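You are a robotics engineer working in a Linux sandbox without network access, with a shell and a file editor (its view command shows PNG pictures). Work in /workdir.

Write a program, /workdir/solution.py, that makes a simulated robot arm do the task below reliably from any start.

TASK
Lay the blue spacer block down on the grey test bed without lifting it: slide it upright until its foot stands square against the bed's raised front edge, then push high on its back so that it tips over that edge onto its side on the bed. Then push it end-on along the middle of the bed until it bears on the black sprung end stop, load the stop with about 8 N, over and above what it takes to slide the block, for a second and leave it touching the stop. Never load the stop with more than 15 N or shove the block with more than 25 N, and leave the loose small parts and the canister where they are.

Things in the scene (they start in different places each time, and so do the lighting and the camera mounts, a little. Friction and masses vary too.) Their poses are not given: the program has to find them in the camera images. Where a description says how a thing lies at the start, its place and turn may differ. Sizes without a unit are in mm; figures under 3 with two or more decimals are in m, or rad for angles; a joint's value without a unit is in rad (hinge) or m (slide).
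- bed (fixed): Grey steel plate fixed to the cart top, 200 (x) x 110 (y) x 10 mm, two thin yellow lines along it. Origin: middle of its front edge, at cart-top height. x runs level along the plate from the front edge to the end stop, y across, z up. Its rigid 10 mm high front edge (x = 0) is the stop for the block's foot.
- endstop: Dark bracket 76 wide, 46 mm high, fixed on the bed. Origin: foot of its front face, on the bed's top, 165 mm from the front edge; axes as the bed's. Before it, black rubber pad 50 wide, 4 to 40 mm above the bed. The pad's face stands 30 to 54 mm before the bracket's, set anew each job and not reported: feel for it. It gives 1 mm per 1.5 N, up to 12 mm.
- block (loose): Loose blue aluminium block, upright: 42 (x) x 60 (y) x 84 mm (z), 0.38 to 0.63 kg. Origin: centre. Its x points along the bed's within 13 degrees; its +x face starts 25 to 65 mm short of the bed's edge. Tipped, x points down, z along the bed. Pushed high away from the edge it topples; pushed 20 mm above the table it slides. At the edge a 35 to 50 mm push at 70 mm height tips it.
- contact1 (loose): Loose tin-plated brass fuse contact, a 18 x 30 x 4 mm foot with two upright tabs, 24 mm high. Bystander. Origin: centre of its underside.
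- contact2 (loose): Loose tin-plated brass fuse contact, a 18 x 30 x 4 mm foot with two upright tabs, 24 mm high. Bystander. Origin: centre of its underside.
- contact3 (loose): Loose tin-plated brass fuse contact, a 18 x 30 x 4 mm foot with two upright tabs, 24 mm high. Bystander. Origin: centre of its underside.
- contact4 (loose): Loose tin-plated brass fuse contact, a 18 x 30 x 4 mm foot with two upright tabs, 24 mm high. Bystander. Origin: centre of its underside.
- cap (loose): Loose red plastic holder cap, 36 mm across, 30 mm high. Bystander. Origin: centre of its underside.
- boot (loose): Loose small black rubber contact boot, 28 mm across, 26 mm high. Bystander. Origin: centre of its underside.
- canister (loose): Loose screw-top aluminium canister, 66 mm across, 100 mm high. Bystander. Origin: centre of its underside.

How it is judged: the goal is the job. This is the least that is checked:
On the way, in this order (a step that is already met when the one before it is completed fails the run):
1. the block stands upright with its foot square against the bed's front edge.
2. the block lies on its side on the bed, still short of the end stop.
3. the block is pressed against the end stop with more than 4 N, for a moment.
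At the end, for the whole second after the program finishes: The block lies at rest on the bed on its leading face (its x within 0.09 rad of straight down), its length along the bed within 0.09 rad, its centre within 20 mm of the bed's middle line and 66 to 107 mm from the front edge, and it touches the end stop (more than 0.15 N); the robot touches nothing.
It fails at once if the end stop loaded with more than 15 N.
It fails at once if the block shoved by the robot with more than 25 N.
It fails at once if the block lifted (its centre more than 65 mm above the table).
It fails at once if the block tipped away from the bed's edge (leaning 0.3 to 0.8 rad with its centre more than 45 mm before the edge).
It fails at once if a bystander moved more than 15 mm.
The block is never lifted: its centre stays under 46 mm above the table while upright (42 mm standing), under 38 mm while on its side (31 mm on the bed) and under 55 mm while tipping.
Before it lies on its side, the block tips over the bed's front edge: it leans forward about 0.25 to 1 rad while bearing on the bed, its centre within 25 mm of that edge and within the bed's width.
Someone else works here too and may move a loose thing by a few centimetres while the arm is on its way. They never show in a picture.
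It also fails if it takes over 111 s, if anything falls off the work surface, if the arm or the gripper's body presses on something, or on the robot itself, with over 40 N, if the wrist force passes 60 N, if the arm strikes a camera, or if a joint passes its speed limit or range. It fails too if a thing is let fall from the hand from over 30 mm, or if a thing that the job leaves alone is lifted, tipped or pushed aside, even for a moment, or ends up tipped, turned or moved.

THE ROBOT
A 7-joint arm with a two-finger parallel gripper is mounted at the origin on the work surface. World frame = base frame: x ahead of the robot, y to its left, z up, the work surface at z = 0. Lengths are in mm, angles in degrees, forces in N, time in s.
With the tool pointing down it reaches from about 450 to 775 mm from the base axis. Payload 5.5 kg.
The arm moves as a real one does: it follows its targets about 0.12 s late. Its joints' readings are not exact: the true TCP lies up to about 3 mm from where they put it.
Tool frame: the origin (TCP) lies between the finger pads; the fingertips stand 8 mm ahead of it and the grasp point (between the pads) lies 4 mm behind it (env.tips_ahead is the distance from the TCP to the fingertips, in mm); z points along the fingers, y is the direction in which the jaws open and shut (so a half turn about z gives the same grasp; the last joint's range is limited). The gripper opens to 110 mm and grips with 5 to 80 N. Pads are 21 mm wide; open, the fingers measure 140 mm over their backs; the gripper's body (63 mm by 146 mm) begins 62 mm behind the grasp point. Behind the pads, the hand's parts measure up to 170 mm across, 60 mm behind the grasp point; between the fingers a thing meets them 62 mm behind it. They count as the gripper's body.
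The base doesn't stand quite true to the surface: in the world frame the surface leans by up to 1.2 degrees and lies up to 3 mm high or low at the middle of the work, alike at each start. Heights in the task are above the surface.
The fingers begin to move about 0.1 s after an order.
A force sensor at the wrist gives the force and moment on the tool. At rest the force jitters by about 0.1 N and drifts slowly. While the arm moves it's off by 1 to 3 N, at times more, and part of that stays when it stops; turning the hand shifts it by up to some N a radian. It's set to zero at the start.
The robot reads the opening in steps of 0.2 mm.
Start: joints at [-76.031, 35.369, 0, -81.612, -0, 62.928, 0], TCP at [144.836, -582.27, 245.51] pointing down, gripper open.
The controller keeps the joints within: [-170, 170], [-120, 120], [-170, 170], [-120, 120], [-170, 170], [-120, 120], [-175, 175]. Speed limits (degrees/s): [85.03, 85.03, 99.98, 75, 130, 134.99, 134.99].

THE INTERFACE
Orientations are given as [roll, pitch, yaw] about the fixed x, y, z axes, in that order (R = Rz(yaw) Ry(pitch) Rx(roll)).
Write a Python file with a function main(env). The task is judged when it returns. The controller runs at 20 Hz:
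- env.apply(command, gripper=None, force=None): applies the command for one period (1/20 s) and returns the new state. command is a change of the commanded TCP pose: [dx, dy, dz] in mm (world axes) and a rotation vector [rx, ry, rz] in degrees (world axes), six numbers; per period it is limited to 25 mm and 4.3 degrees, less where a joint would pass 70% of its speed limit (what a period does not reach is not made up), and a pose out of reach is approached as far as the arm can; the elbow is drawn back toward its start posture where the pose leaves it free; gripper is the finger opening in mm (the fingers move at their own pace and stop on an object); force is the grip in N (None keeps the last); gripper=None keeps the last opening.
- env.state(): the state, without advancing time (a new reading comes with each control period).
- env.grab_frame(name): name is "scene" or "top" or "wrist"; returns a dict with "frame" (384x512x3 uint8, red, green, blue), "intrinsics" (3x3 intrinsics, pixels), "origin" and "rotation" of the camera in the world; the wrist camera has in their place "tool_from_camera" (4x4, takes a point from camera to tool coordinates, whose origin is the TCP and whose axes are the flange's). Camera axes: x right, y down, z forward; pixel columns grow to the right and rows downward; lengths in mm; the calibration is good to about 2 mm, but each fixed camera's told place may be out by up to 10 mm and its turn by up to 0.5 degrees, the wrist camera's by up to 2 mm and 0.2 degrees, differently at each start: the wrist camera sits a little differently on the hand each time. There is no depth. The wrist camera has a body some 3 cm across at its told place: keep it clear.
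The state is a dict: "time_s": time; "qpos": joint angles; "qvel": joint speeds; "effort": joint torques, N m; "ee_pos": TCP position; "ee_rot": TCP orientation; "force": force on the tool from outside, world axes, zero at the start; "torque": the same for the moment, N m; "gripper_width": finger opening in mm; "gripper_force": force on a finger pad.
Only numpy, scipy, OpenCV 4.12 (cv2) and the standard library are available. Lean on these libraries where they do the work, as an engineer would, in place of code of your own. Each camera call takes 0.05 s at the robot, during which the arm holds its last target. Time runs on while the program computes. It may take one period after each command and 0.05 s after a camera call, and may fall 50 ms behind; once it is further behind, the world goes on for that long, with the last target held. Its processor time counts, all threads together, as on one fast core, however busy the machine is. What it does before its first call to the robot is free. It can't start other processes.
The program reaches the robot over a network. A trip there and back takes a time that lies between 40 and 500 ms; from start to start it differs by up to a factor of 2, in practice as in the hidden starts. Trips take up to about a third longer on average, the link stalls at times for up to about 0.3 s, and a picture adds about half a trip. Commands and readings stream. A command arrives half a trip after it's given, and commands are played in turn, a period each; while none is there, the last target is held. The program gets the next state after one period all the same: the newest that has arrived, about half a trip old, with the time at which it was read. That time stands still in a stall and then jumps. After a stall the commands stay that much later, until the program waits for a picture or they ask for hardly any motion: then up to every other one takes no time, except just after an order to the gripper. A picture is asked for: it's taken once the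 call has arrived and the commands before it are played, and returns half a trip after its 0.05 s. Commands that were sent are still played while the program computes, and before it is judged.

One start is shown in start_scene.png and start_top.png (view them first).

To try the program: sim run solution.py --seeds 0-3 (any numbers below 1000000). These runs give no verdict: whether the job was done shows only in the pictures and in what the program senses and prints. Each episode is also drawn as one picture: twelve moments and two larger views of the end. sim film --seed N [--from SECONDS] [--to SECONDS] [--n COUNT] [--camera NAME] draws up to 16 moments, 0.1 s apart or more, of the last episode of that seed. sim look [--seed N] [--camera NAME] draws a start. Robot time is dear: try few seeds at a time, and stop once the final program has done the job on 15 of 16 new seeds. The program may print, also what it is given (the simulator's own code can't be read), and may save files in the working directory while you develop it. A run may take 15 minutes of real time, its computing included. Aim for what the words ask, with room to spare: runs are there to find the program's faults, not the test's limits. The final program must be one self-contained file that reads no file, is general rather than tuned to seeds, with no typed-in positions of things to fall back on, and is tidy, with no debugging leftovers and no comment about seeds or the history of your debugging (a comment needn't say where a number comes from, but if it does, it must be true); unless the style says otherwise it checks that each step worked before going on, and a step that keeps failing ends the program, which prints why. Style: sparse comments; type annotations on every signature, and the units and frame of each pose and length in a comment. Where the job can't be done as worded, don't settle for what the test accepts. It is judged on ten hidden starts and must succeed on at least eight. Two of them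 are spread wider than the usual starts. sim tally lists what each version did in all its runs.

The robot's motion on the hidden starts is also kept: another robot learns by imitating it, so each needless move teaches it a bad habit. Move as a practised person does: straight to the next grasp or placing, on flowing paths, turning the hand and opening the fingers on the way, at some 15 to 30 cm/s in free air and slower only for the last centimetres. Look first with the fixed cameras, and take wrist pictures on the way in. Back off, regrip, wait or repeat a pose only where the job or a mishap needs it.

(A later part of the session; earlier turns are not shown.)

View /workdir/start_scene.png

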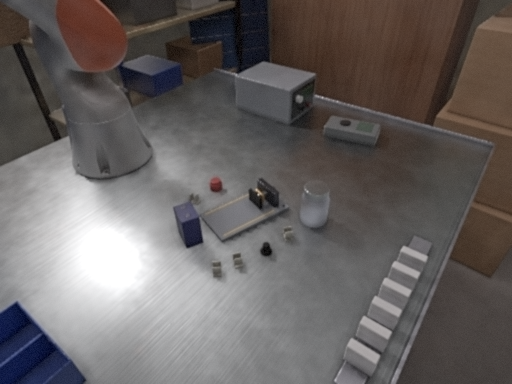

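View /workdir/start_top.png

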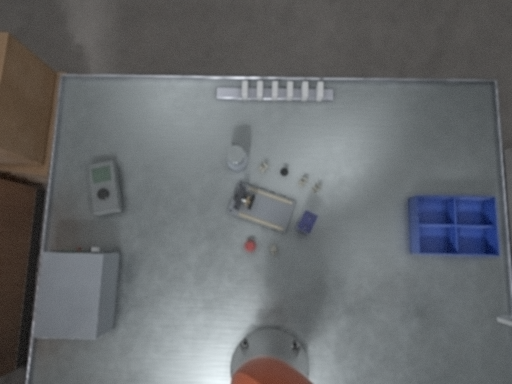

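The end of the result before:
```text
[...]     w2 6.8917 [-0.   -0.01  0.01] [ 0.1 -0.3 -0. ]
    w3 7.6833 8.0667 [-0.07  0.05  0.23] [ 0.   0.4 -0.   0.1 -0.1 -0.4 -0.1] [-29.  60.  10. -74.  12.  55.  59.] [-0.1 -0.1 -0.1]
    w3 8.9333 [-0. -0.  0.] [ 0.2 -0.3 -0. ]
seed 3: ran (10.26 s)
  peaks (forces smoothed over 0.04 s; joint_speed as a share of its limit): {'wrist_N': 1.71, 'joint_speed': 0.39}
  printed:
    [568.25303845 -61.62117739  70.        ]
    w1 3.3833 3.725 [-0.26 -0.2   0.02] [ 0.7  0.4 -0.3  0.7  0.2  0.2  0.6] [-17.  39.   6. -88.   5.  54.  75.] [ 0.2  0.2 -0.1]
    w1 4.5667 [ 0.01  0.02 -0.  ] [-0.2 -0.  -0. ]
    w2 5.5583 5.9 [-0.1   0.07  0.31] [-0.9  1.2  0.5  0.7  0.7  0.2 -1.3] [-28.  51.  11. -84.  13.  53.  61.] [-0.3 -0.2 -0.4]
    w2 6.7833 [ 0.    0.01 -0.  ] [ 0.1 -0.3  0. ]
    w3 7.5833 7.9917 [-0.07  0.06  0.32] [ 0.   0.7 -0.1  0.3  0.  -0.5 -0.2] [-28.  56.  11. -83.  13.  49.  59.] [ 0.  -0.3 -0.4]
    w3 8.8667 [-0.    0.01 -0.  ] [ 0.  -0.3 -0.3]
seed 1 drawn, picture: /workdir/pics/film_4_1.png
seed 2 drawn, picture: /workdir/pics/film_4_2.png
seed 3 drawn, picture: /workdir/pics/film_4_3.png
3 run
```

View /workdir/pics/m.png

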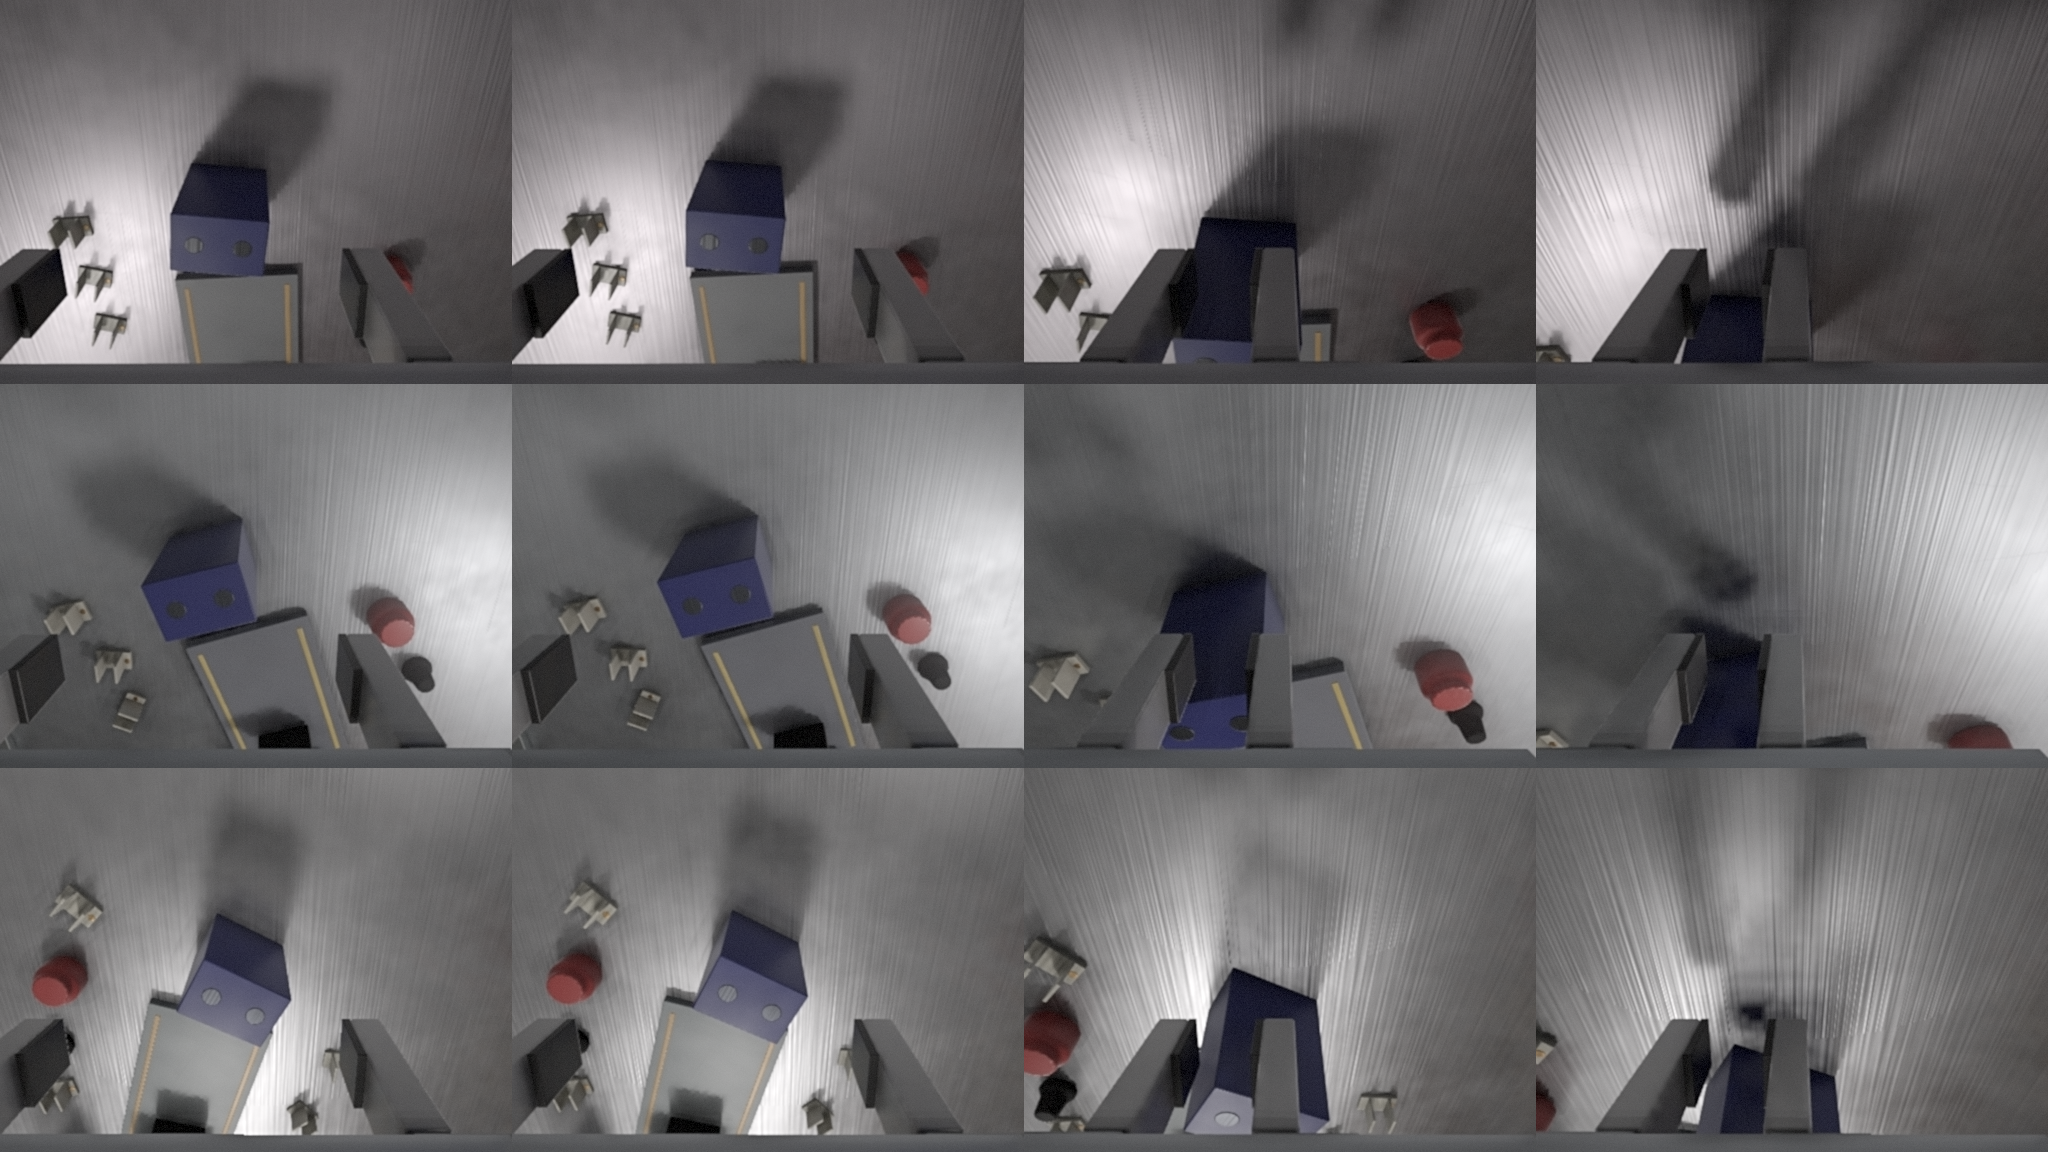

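```bash
cd /workdir; cat > rect.py <<'E'
import cv2,numpy as np,pickle
from scipy.spatial.transform import Rotation as Ro
def cam(f):
    K=np.array(f['intrinsics'])
    if 'origin' in f: return K,Ro.from_euler('xyz',f['rotation'],degrees=True).as_matrix(),np.array(f['origin'])
    s=f['state'];T=np.array(f['tool_from_camera']);R=Ro.from_euler('xyz',s['ee_rot'],degrees=True).as_matrix()
    return K,R@T[:3,:3],s['ee_pos']+R@T[:3,3]
rows=[]
for k in (1,2,3):
    d=pickle.load(open(f'data/p{k}.pkl','rb')); c=d['w1s']['state']['ee_pos']
    row=[]
    for n in ('w1s','top','scene'):
        K,R,o=cam(d[n]); Y,X=np.meshgrid(np.arange(0,330,.5)+c[1],np.arange(-130,130,.5)+c[0])
        P=(np.dstack([X,Y,X*0+10])-o)@R@K.T; uv=(P[...,:2]/P[...,2:]).astype(np.float32)
        row.append(cv2.remap(d[n]['frame'][...,::-1].copy(),uv,None,cv2.INTER_CUBIC))
    rows.append(np.hstack(row))
cv2.imwrite('pics/m.png',np.vstack(rows))
E
python3 rect.py
```

View /workdir/pics/m.png

View /workdir/pics/film_4_2.png

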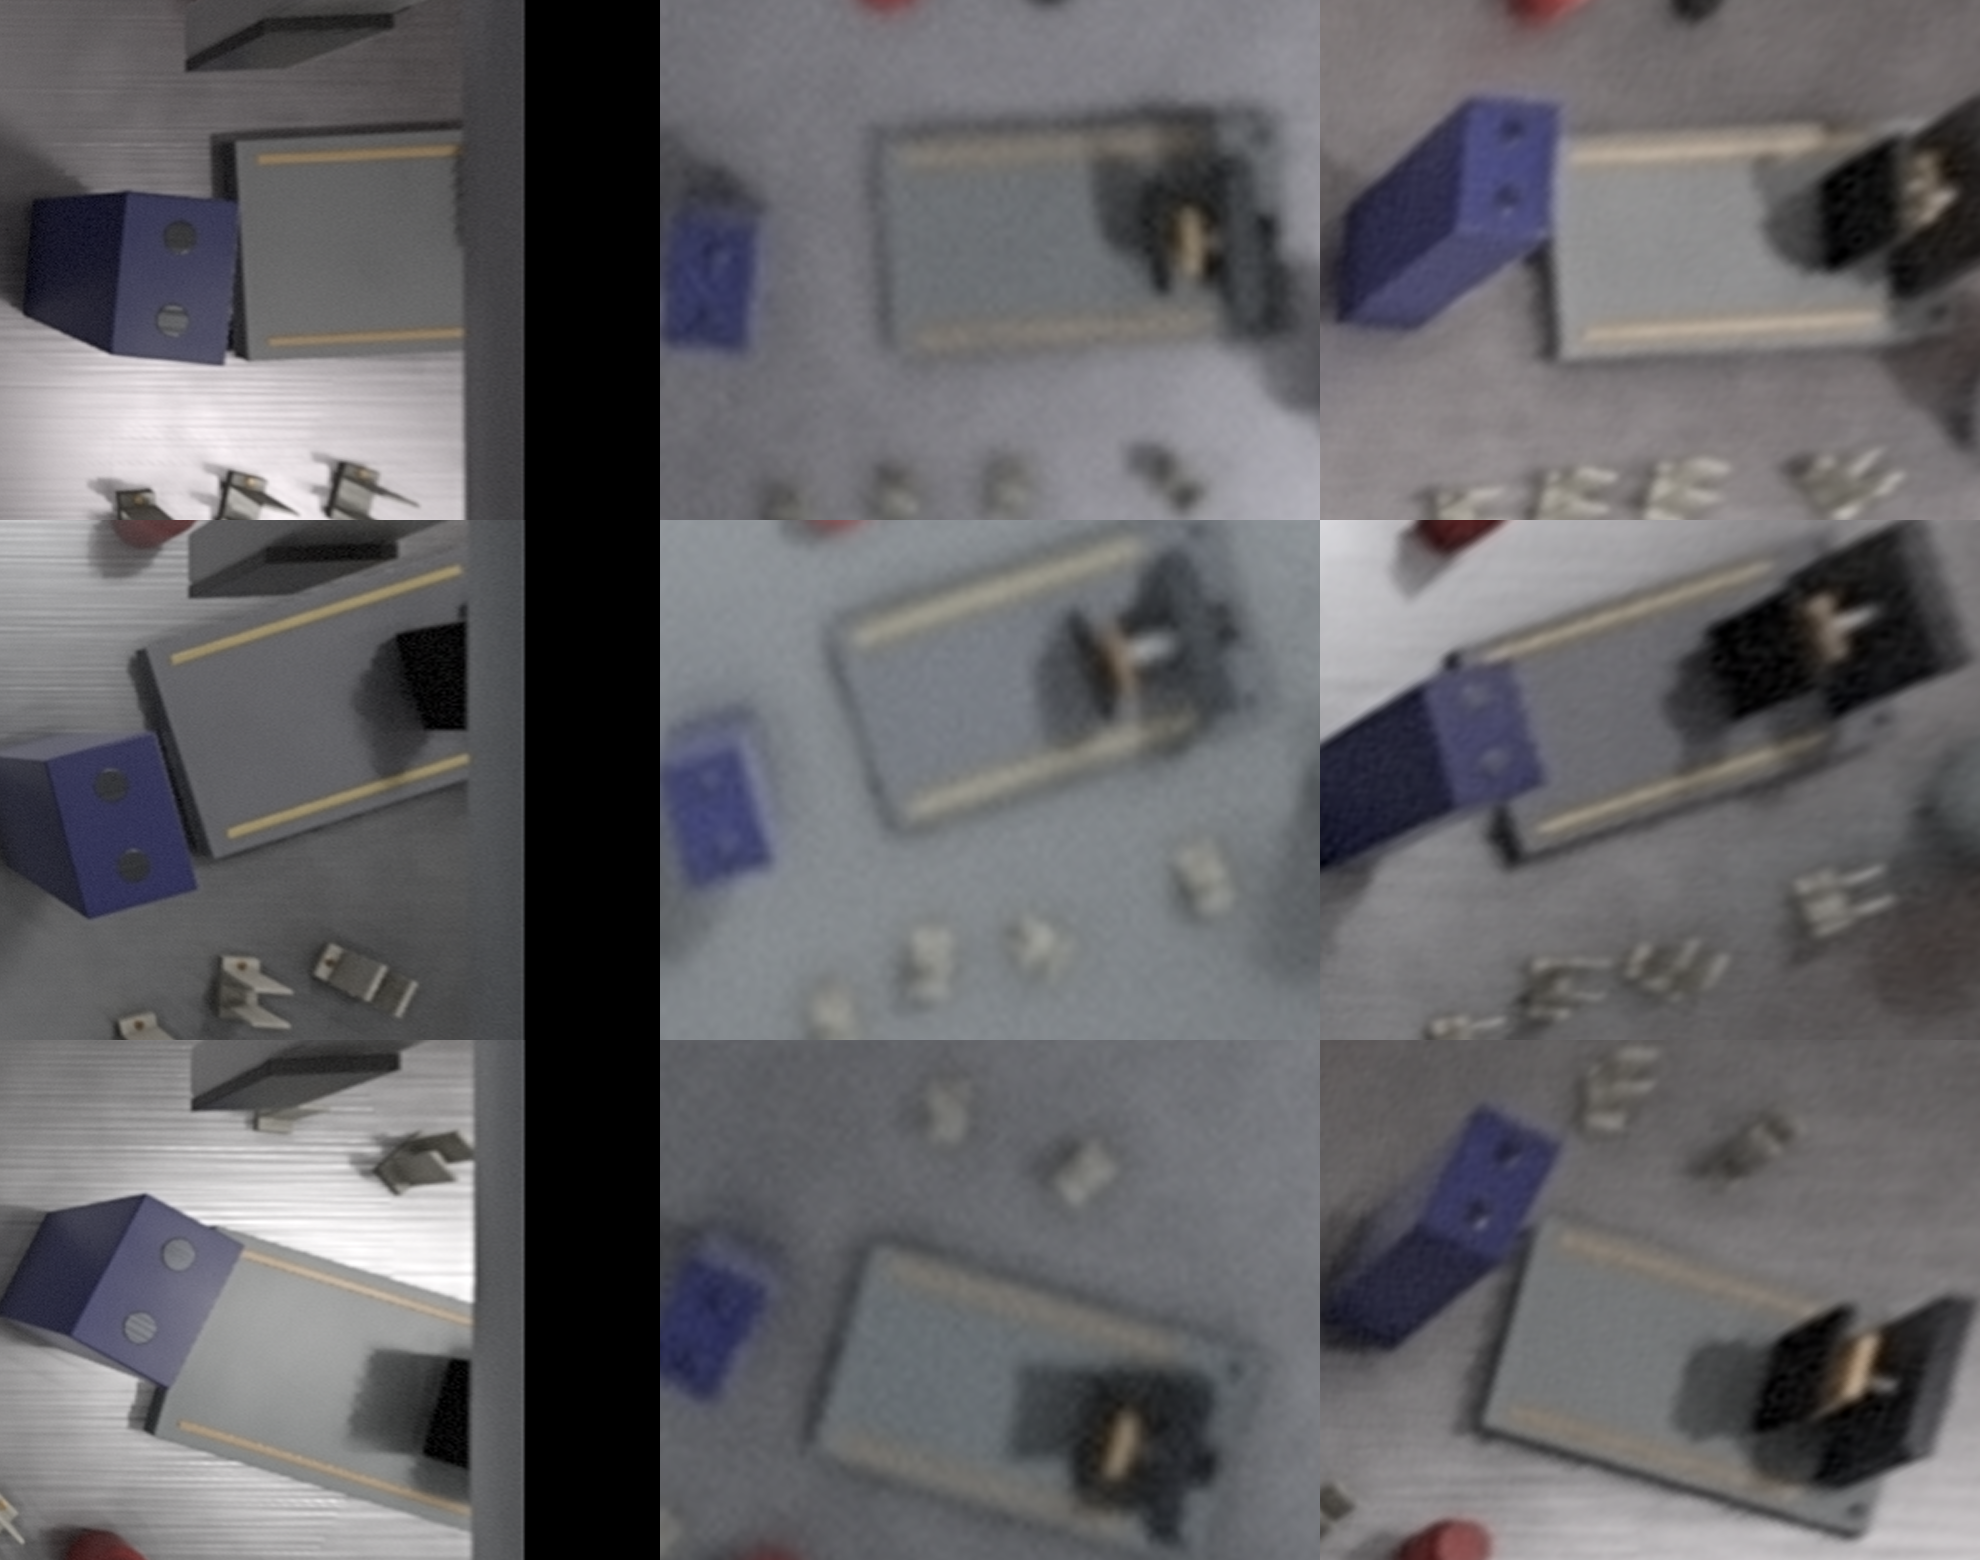

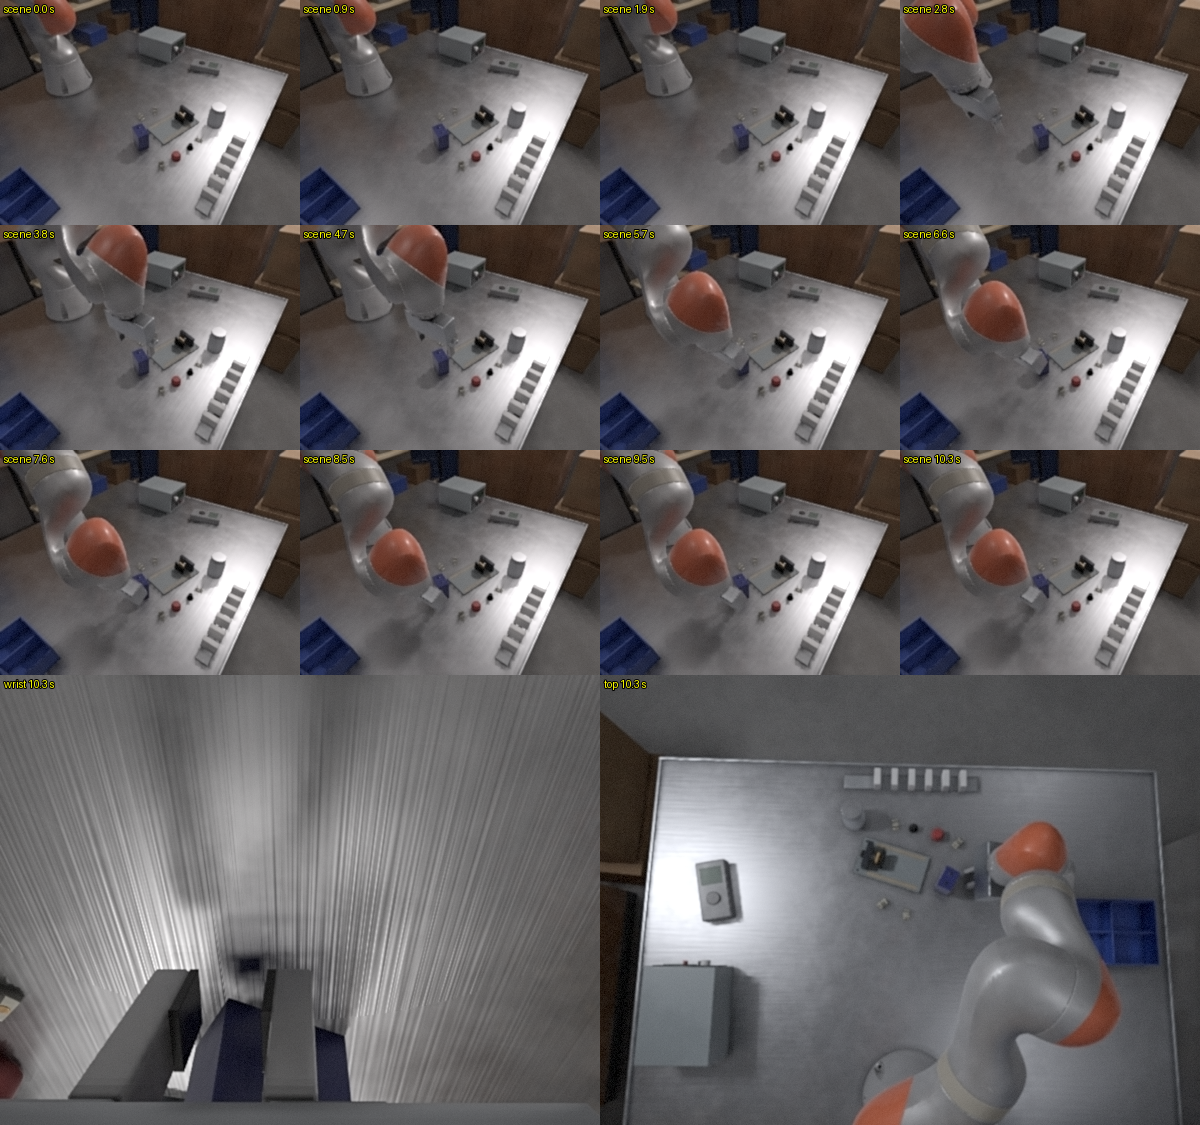

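```bash
cd /workdir; cat > vis.py <<'E'
"""Slide the spacer block to the bed's edge, tip it onto the bed and load the end stop with it.

Units: mm, rad, N, s.  World frame: the robot's base.  Bed frame: origin in the middle of the
bed's front edge at table height, x toward the end stop, y across, z up.
"""
from __future__ import annotations

from dataclasses import dataclass
from itertools import product
from typing import Any, Callable, Sequence

import cv2
import numpy as np
from scipy.interpolate import PchipInterpolator
from scipy.optimize import least_squares
from scipy.spatial.transform import Rotation

Array = np.ndarray
State = dict[str, Any]

# Things: mm, bed frame.
BED_TOP = 10.0
LINE_Y, LINE_X = 46.0, (10.0, 160.0)  # the yellow lines
PAD_X = (111.0, 135.0)  # range of the pad's face
DEPTH, WIDTH, HEIGHT = 42.0, 60.0, 84.0  # the upright block
UPRIGHT = np.array([[-DEPTH / 2, -WIDTH / 2, 0.0], [DEPTH / 2, WIDTH / 2, HEIGHT]])
LYING = np.array([[-HEIGHT / 2, -WIDTH / 2, BED_TOP], [HEIGHT / 2, WIDTH / 2, BED_TOP + DEPTH]])


class StepFailed(Exception):
    """A step of the job did not work; the text says why."""


@dataclass(frozen=True)
class Frame:
    """A level frame: origin in mm and yaw in rad, both in the world frame."""

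    origin: Array
    yaw: float

    def to_world(self, points: Array) -> Array:
        return Rotation.from_euler("z", self.yaw).apply(points) + self.origin

    def from_world(self, points: Array) -> Array:
        return Rotation.from_euler("z", -self.yaw).apply(points - self.origin)


def rotation(degrees: Sequence[float]) -> Rotation:
    return Rotation.from_euler("xyz", degrees, degrees=True)


def corners(box: Array) -> Array:
    """The eight corners of a box given as [lowest, highest] corner (mm, any frame)."""
    return np.array(list(product(*box.T)))


# ---------------------------------------------------------------- seeing

class View:
    """A picture and its camera's pose (mm, world frame)."""

    def __init__(self, shot: dict[str, Any], state: State) -> None:
        self.rgb = cv2.GaussianBlur(shot["frame"].astype(np.float32), (0, 0), 0.8)
        self.intrinsics = np.asarray(shot["intrinsics"], float)
        self.hidden = np.zeros(self.rgb.shape[:2], np.uint8)
        if "origin" in shot:
            self.origin = np.asarray(shot["origin"], float)
            self.axes = rotation(shot["rotation"]).as_matrix()
        else:
            tool, mount = rotation(state["ee_rot"]), np.asarray(shot["tool_from_camera"])
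            self.origin = state["ee_pos"] + tool.apply(mount[:3, 3])
            self.axes = tool.as_matrix() @ mount[:3, :3]
            half = state["gripper_width"] / 2
            # Boxes round the fingers and the palm, with a margin: mm, tool frame.
            for box in ([[-14, half - 3, -70], [14, half + 20, 11]],
                        [[-14, -half - 20, -70], [14, -half + 3, 11]],
                        [[-24, -90, -70], [40, 90, -66]]):
                points = state["ee_pos"] + tool.apply(corners(np.array(box, float)))
                cv2.fillConvexPoly(self.hidden, self.outline(points).round().astype(np.int32), 1)
        red, green, blue = cv2.split(self.rgb)
        level = self.rgb.mean(axis=2) + 15
        self.blueness = (blue - np.maximum(red, green)) / level
        self.yellowness = ((red + green) / 2 - blue) / level

    def project(self, points: Array) -> Array:
        """Pixels of world points (mm)."""
        p = (points - self.origin) @ self.axes @ self.intrinsics.T
        return p[..., :2] / p[..., 2:]

    def on_level(self, pixels: Array, z: float) -> Array:
        """World points (mm) where the pixels' rays meet the height z."""
        rays = np.insert(pixels, 2, 1.0, axis=-1) @ np.linalg.inv(self.intrinsics).T @ self.axes.T
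        return self.origin + rays * (z - self.origin[2]) / rays[..., 2:]

    def outline(self, points: Array) -> Array:
        """Convex outline in pixels of world points (mm)."""
        pixels = self.project(points)
        return pixels[cv2.convexHull(pixels.astype(np.float32), returnPoints=False).ravel()]

    def plan(self, image: Array, frame: Frame, xs: Array, ys: Array) -> Array:
        """The image resampled at the height of the bed's top, indexed by [x, y] (mm, in frame)."""
        grid = np.stack(np.meshgrid(xs, ys, [BED_TOP], indexing="ij"), axis=-1).reshape(-1, 3)
        pixels = self.project(frame.to_world(grid)).reshape(len(xs), len(ys), 2).astype(np.float32)
        return cv2.remap(image, pixels, None, cv2.INTER_LINEAR, borderMode=cv2.BORDER_REPLICATE)

    def blue_mask(self) -> Array:
        mask = (self.blueness - np.median(self.blueness[::4, ::4]) > 0.11) & (self.hidden == 0)
        return cv2.morphologyEx(mask.astype(np.uint8), cv2.MORPH_OPEN, np.ones((3, 3), np.uint8))


def disc(size: int) -> Array:
    return cv2.getStructuringElement(cv2.MORPH_ELLIPSE, (size, size))


def match_bed(view: View, near: Array) -> tuple[float, Frame]:
    """Score and frame of the best match for a bed that faces a block at `near` (mm, world)."""
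    step = 3.0
    span = np.arange(-360.0, 361.0, step)
    centre = Frame(np.array([near[0], near[1], 0.0]), 0.0)
    yellow = view.plan(view.yellowness, centre, span, span)
    yellow = np.minimum(cv2.morphologyEx(yellow, cv2.MORPH_TOPHAT, disc(9)), 0.15)
    grey = np.log(view.plan(view.rgb.mean(axis=2), centre, span, span) + 5)
    x, y = np.meshgrid(np.arange(-6.0, 190.0, step), np.arange(-60.0, 61.0, step), indexing="ij")
    lines = np.exp(-((np.abs(y) - LINE_Y) / 5) ** 2) * (x > LINE_X[0]) * (x < LINE_X[1])
    stop = -1.0 * ((x > PAD_X[0]) & (x < 180) & (np.abs(y) < 32))
    best = (-1.0, centre)
    for yaw in np.radians(np.arange(0, 360, 3)):
        # A window that begins at the block and is 180 mm wider than the template.
        turn = cv2.getRotationMatrix2D((120, 120), -np.degrees(yaw), 1.0)
        turn[:, 2] -= (70, 120)
        score = sum(weight * cv2.matchTemplate(cv2.warpAffine(image, turn, (101, 115)),
                                               template.astype(np.float32), cv2.TM_CCOEFF_NORMED)
                    for weight, image, template in ((0.65, yellow, lines), (0.35, grey, stop)))
        _, peak, _, (col, row) = cv2.minMaxLoc(score)
        if peak > best[0]:
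            offset = np.array([row * step + 6, col * step - 90, 0.0])
            best = (peak, Frame(Frame(centre.origin, yaw).to_world(offset), yaw))
    return best


def survey(view: View) -> tuple[Frame, Array]:
    """From a fixed camera: the bed's rough frame and the block's centre (mm, world)."""
    count, _, stats, centres = cv2.connectedComponentsWithStats(view.blue_mask())
    found = []
    for i in range(1, count):
        centre = view.on_level(centres[i], 0.7 * HEIGHT)
        pixel = np.linalg.norm(centre - view.origin) / view.intrinsics[0, 0]
        if 1200 < stats[i, cv2.CC_STAT_AREA] * pixel ** 2 < 10000 and 300 < np.hypot(*centre[:2]) < 900:
            found.append((*match_bed(view, centre), centre))
    if not found:
        raise StepFailed("no blue block in the picture")
    score, bed, centre = max(found, key=lambda item: item[0])
    if score < 0.3:
        raise StepFailed("no bed in front of the block")
    survey.score = score
    return bed, centre


def refine_bed(view: View, bed: Frame) -> Frame:
    """The bed's frame from its yellow lines in a wrist picture, given a rough one."""
    covered = cv2.dilate(view.blue_mask() | view.hidden, disc(5)) > 0
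    ridge = cv2.morphologyEx(np.where(covered, np.median(view.yellowness), view.yellowness),
                             cv2.MORPH_TOPHAT, disc(17))
    ridge[covered] = 0
    xs = np.arange(-20.0, 130.0, 0.5)
    for reach in (24.0, 6.0):
        ys = np.arange(-reach, reach + 0.1, 0.5)
        pixels, sides, starts = [], [], []
        for side in (-LINE_Y, LINE_Y):
            strip = cv2.blur(view.plan(ridge, bed, xs, side + ys), (3, 3))
            peak = strip.max(axis=1)
            bar = max(0.5 * np.percentile(peak, 80), 0.035)
            on = cv2.morphologyEx((peak > bar).astype(np.uint8), cv2.MORPH_OPEN, np.ones((17, 1))).ravel() > 0
            if on.sum() < 40:
                raise StepFailed("the wrist camera does not see both lines on the bed")
            weight = np.maximum(strip[on] - 0.5 * peak[on, None], 0)
            points = np.c_[xs[on], side + weight @ ys / weight.sum(axis=1), np.full(on.sum(), BED_TOP)]
            pixels.append(view.project(bed.to_world(points)))
            sides.append(np.full(on.sum(), side))
        seen, wanted = np.vstack(pixels), np.concatenate(sides)

        def moved(p: Array, base: Frame = bed) -> Frame:
            return Frame(base.to_world(np.array([0.0, p[0], p[1]])), base.yaw + p[2] / 100)

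        def on_bed(frame: Frame) -> Array:
            return frame.from_world(view.on_level(seen, frame.origin[2] + BED_TOP))

        bed = moved(least_squares(lambda p: on_bed(moved(p))[:, 1] - wanted, np.zeros(3),
                                  loss="soft_l1", f_scale=0.3).x)
        points = on_bed(bed)
        good = np.abs(points[:, 1] - wanted) < 1.0
        if good.mean() < 0.6:
            raise StepFailed("the lines seen do not fit the bed")
        bed = Frame(bed.to_world(np.array([points[good, 0].min() - LINE_X[0], 0.0, 0.0])), bed.yaw)
    if abs(bed.origin[2]) > 15:
        raise StepFailed("the bed seems to be at an impossible height")
    return bed


def fit_block(view: View, bed: Frame, box: Array, guess: Array) -> tuple[Array, float]:
    """The block's [x, y, yaw] (mm, rad, bed frame) and how well it covers the blue (0 to 1)."""
    def outline(pose: Array, shape: Array = box) -> Array:
        placed = Frame(np.array([pose[0], pose[1], 0.0]), pose[2]).to_world(corners(shape))
        return view.outline(bed.to_world(placed))

    def filled(polygon: Array) -> Array:
        return cv2.fillConvexPoly(np.zeros_like(view.hidden), polygon.round().astype(np.int32), 1)

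    def misfit(pose: Array) -> Array:
        polygon = outline(pose)
        edges = np.roll(polygon, -1, axis=0) - polygon
        normals = edges[:, ::-1] * (1, -1) / np.linalg.norm(edges, axis=1, keepdims=True)
        return (rim @ normals.T - (polygon * normals).sum(axis=1)).max(axis=1)

    mask = view.blue_mask() & filled(outline(guess, box + [[-45, -60, 0], [60, 60, 0]]))
    blobs = [c for c in cv2.findContours(mask, cv2.RETR_EXTERNAL, cv2.CHAIN_APPROX_NONE)[0]
             if cv2.contourArea(c) > 150]
    if not blobs:
        return guess, 0.0
    mask = cv2.drawContours(np.zeros_like(mask), blobs, -1, 1, cv2.FILLED)
    rim = np.vstack(blobs)[::3, 0]
    rim = rim[cv2.dilate(view.hidden, disc(7))[rim[:, 1], rim[:, 0]] == 0]
    if len(rim) < 15:
        return guess, 0.0
    pose = guess
    for loss, scale in (("soft_l1", 3.0), ("cauchy", 1.0)):
        pose = least_squares(misfit, pose, loss=loss, f_scale=scale, x_scale=(1, 1, 0.03), max_nfev=25).x
    model = filled(outline(pose)) & (1 - view.hidden)
    return pose, float((model & mask).sum() / (model | mask).sum())
E
cat > tv.py <<'E'
import pickle,time,cv2,numpy as np,vis
from vis import *
rows=[]
def draw(v,bed,pose,box,fr):
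    im=fr[...,::-1].copy(); im[v.hidden>0]//=2
    cv2.polylines(im,[(v.outline(bed.to_world(Frame(np.r_[pose[:2],0],pose[2]).to_world(corners(box))))*16).astype(np.int32)],True,(0,255,0),1,cv2.LINE_AA,4)
    cv2.polylines(im,[(v.project(bed.to_world(np.array([[120,55,10],[0,55,10],[0,-55,10],[120,-55,10.]])))*16).astype(np.int32)],False,(0,0,255),1,cv2.LINE_AA,4)
    return im
if __name__=='__main__':
  for k in (1,2,3):
    d=pickle.load(open(f'data/p{k}.pkl','rb'))
    t=time.process_time(); bed,c=survey(View(d['top'],None)); print('top',bed,np.round(bed.from_world(c),1),survey.score,time.process_time()-t)
    try: b2,c2=survey(View(d['scene'],None)); print('scene',b2,survey.score)
    except StepFailed as e: print(e)
    g=np.r_[bed.from_world(c)[:2],0]
    t=time.process_time();v=View(d['w1s'],d['w1s']['state']); bed=refine_bed(v,bed); print(bed,time.process_time()-t)
    row=[]
    for n in ('w1s','w2s','w3s'):
        t=time.process_time();v=View(d[n],d[n]['state']); p,q=fit_block(v,bed,UPRIGHT,g); print(n,np.round(p,3),q,time.process_time()-t)
        row.append(draw(v,bed,p,UPRIGHT,d[n]['frame']))
    rows.append(np.hstack(row))
  cv2.imwrite('pics/m.png',np.vstack(rows))
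  f=pickle.load(open('data/p0.pkl','rb'))['top']
  for i in range(1,13):
    f['frame']=cv2.imread(f'pics/look_{i}.png')[...,::-1]
    bed,c=survey(View(f,None)); print(i,np.round(bed.origin),round(np.degrees(bed.yaw)),np.round(bed.from_world(c)),round(survey.score,2))
E
python3 tv.py
```

View /workdir/pics/m.png

```text
top Frame(origin=array([562.1111999 ,  21.49326096,   0.        ]), yaw=np.float64(1.6231562043547265)) [-84.   -3.   58.8] 0.7210126519203186 0.09076491799999986
scene Frame(origin=array([560.57218179,  26.83501791,   0.        ]), yaw=np.float64(1.6231562043547265)) 0.8016384840011597
Frame(origin=array([563.96684216,  31.02578875,  -2.5520341 ]), yaw=np.float64(1.6202263264545342)) 0.025212506999999995
w1s [-81.281  -0.526  -0.124] 0.9675260775437906 0.017555085999999998
w2s [-80.678  -0.852  -0.113] 0.9934928229665072 0.014723789999999903
w3s [-84.  -3.   0.] 0.0 0.012083859999999946
top Frame(origin=array([626.61502689,  59.50284446,   0.        ]), yaw=np.float64(1.8849555921538759)) [-75.    0.   58.8] 0.7214512825012207 0.08793586999999992
scene Frame(origin=array([636.6563597 ,  41.52155299,   0.        ]), yaw=np.float64(1.8849555921538759)) 0.804503321647644
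Frame(origin=array([636.77201416,  49.91804997,  -2.29816341]), yaw=np.float64(1.8792896346975694)) 0.04173236200000008
w1s [-7.3277e+01 -2.0850e+00 -6.3000e-02] 0.9172563449382017 0.021613707999999843
w2s [-76.964   0.139  -0.254] 0.9064405276576876 0.035637195000000066
w3s [-75.   0.   0.] 0.0 0.01084709500000014
top Frame(origin=array([623.81074335, -37.77915165,   0.        ]), yaw=np.float64(1.3089969389957472)) [-69.    9.   58.8] 0.6801354885101318 0.08228408499999995
scene Frame(origin=array([606.45145873, -45.97325887,   0.        ]), yaw=np.float64(1.3089969389957472)) 0.666377604007721
Frame(origin=array([612.79449159, -37.16832214,  -3.07295157]), yaw=np.float64(1.2756737127435682)) 0.03584089899999987
w1s [-65.378   5.849  -0.201] 0.9307171032669161 0.030733372999999897
w2s [-59.39    8.953   0.065] 0.7333884297520661 0.040839947999999904
w3s [-63.644   9.973   0.078] 0.7140124342419895 0.04535023400000027
1 [632.  39.   0.] 108 [-72.  -3.  59.] 0.71
2 [614. -41.   0.] 72 [-66.   6.  59.] 0.68
3 [585.  -4.   0.] 93 [-81.   3.  59.] 0.7
4 [510. -31.   0.] 72 [-72.  -3.  59.] 0.61
5 [522. -22.   0.] 81 [-84.  -6.  59.] 0.74
6 [640.  51.   0.] 84 [-60.   3.  59.] 0.73
7 [573.  96.   0.] 78 [-78.  12.  59.] 0.67
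8 [655. -31.   0.] 99 [-66.   0.  59.] 0.7
9 [482.  54.   0.] 102 [-60.   9.  59.] 0.73
10 [527. -61.   0.] 75 [-66.  -6.  59.] 0.67
11 [518.  69.   0.] 72 [-87.  12.  59.] 0.66
12 [459. 118.   0.] 75 [-78.  -9.  59.] 0.68
```

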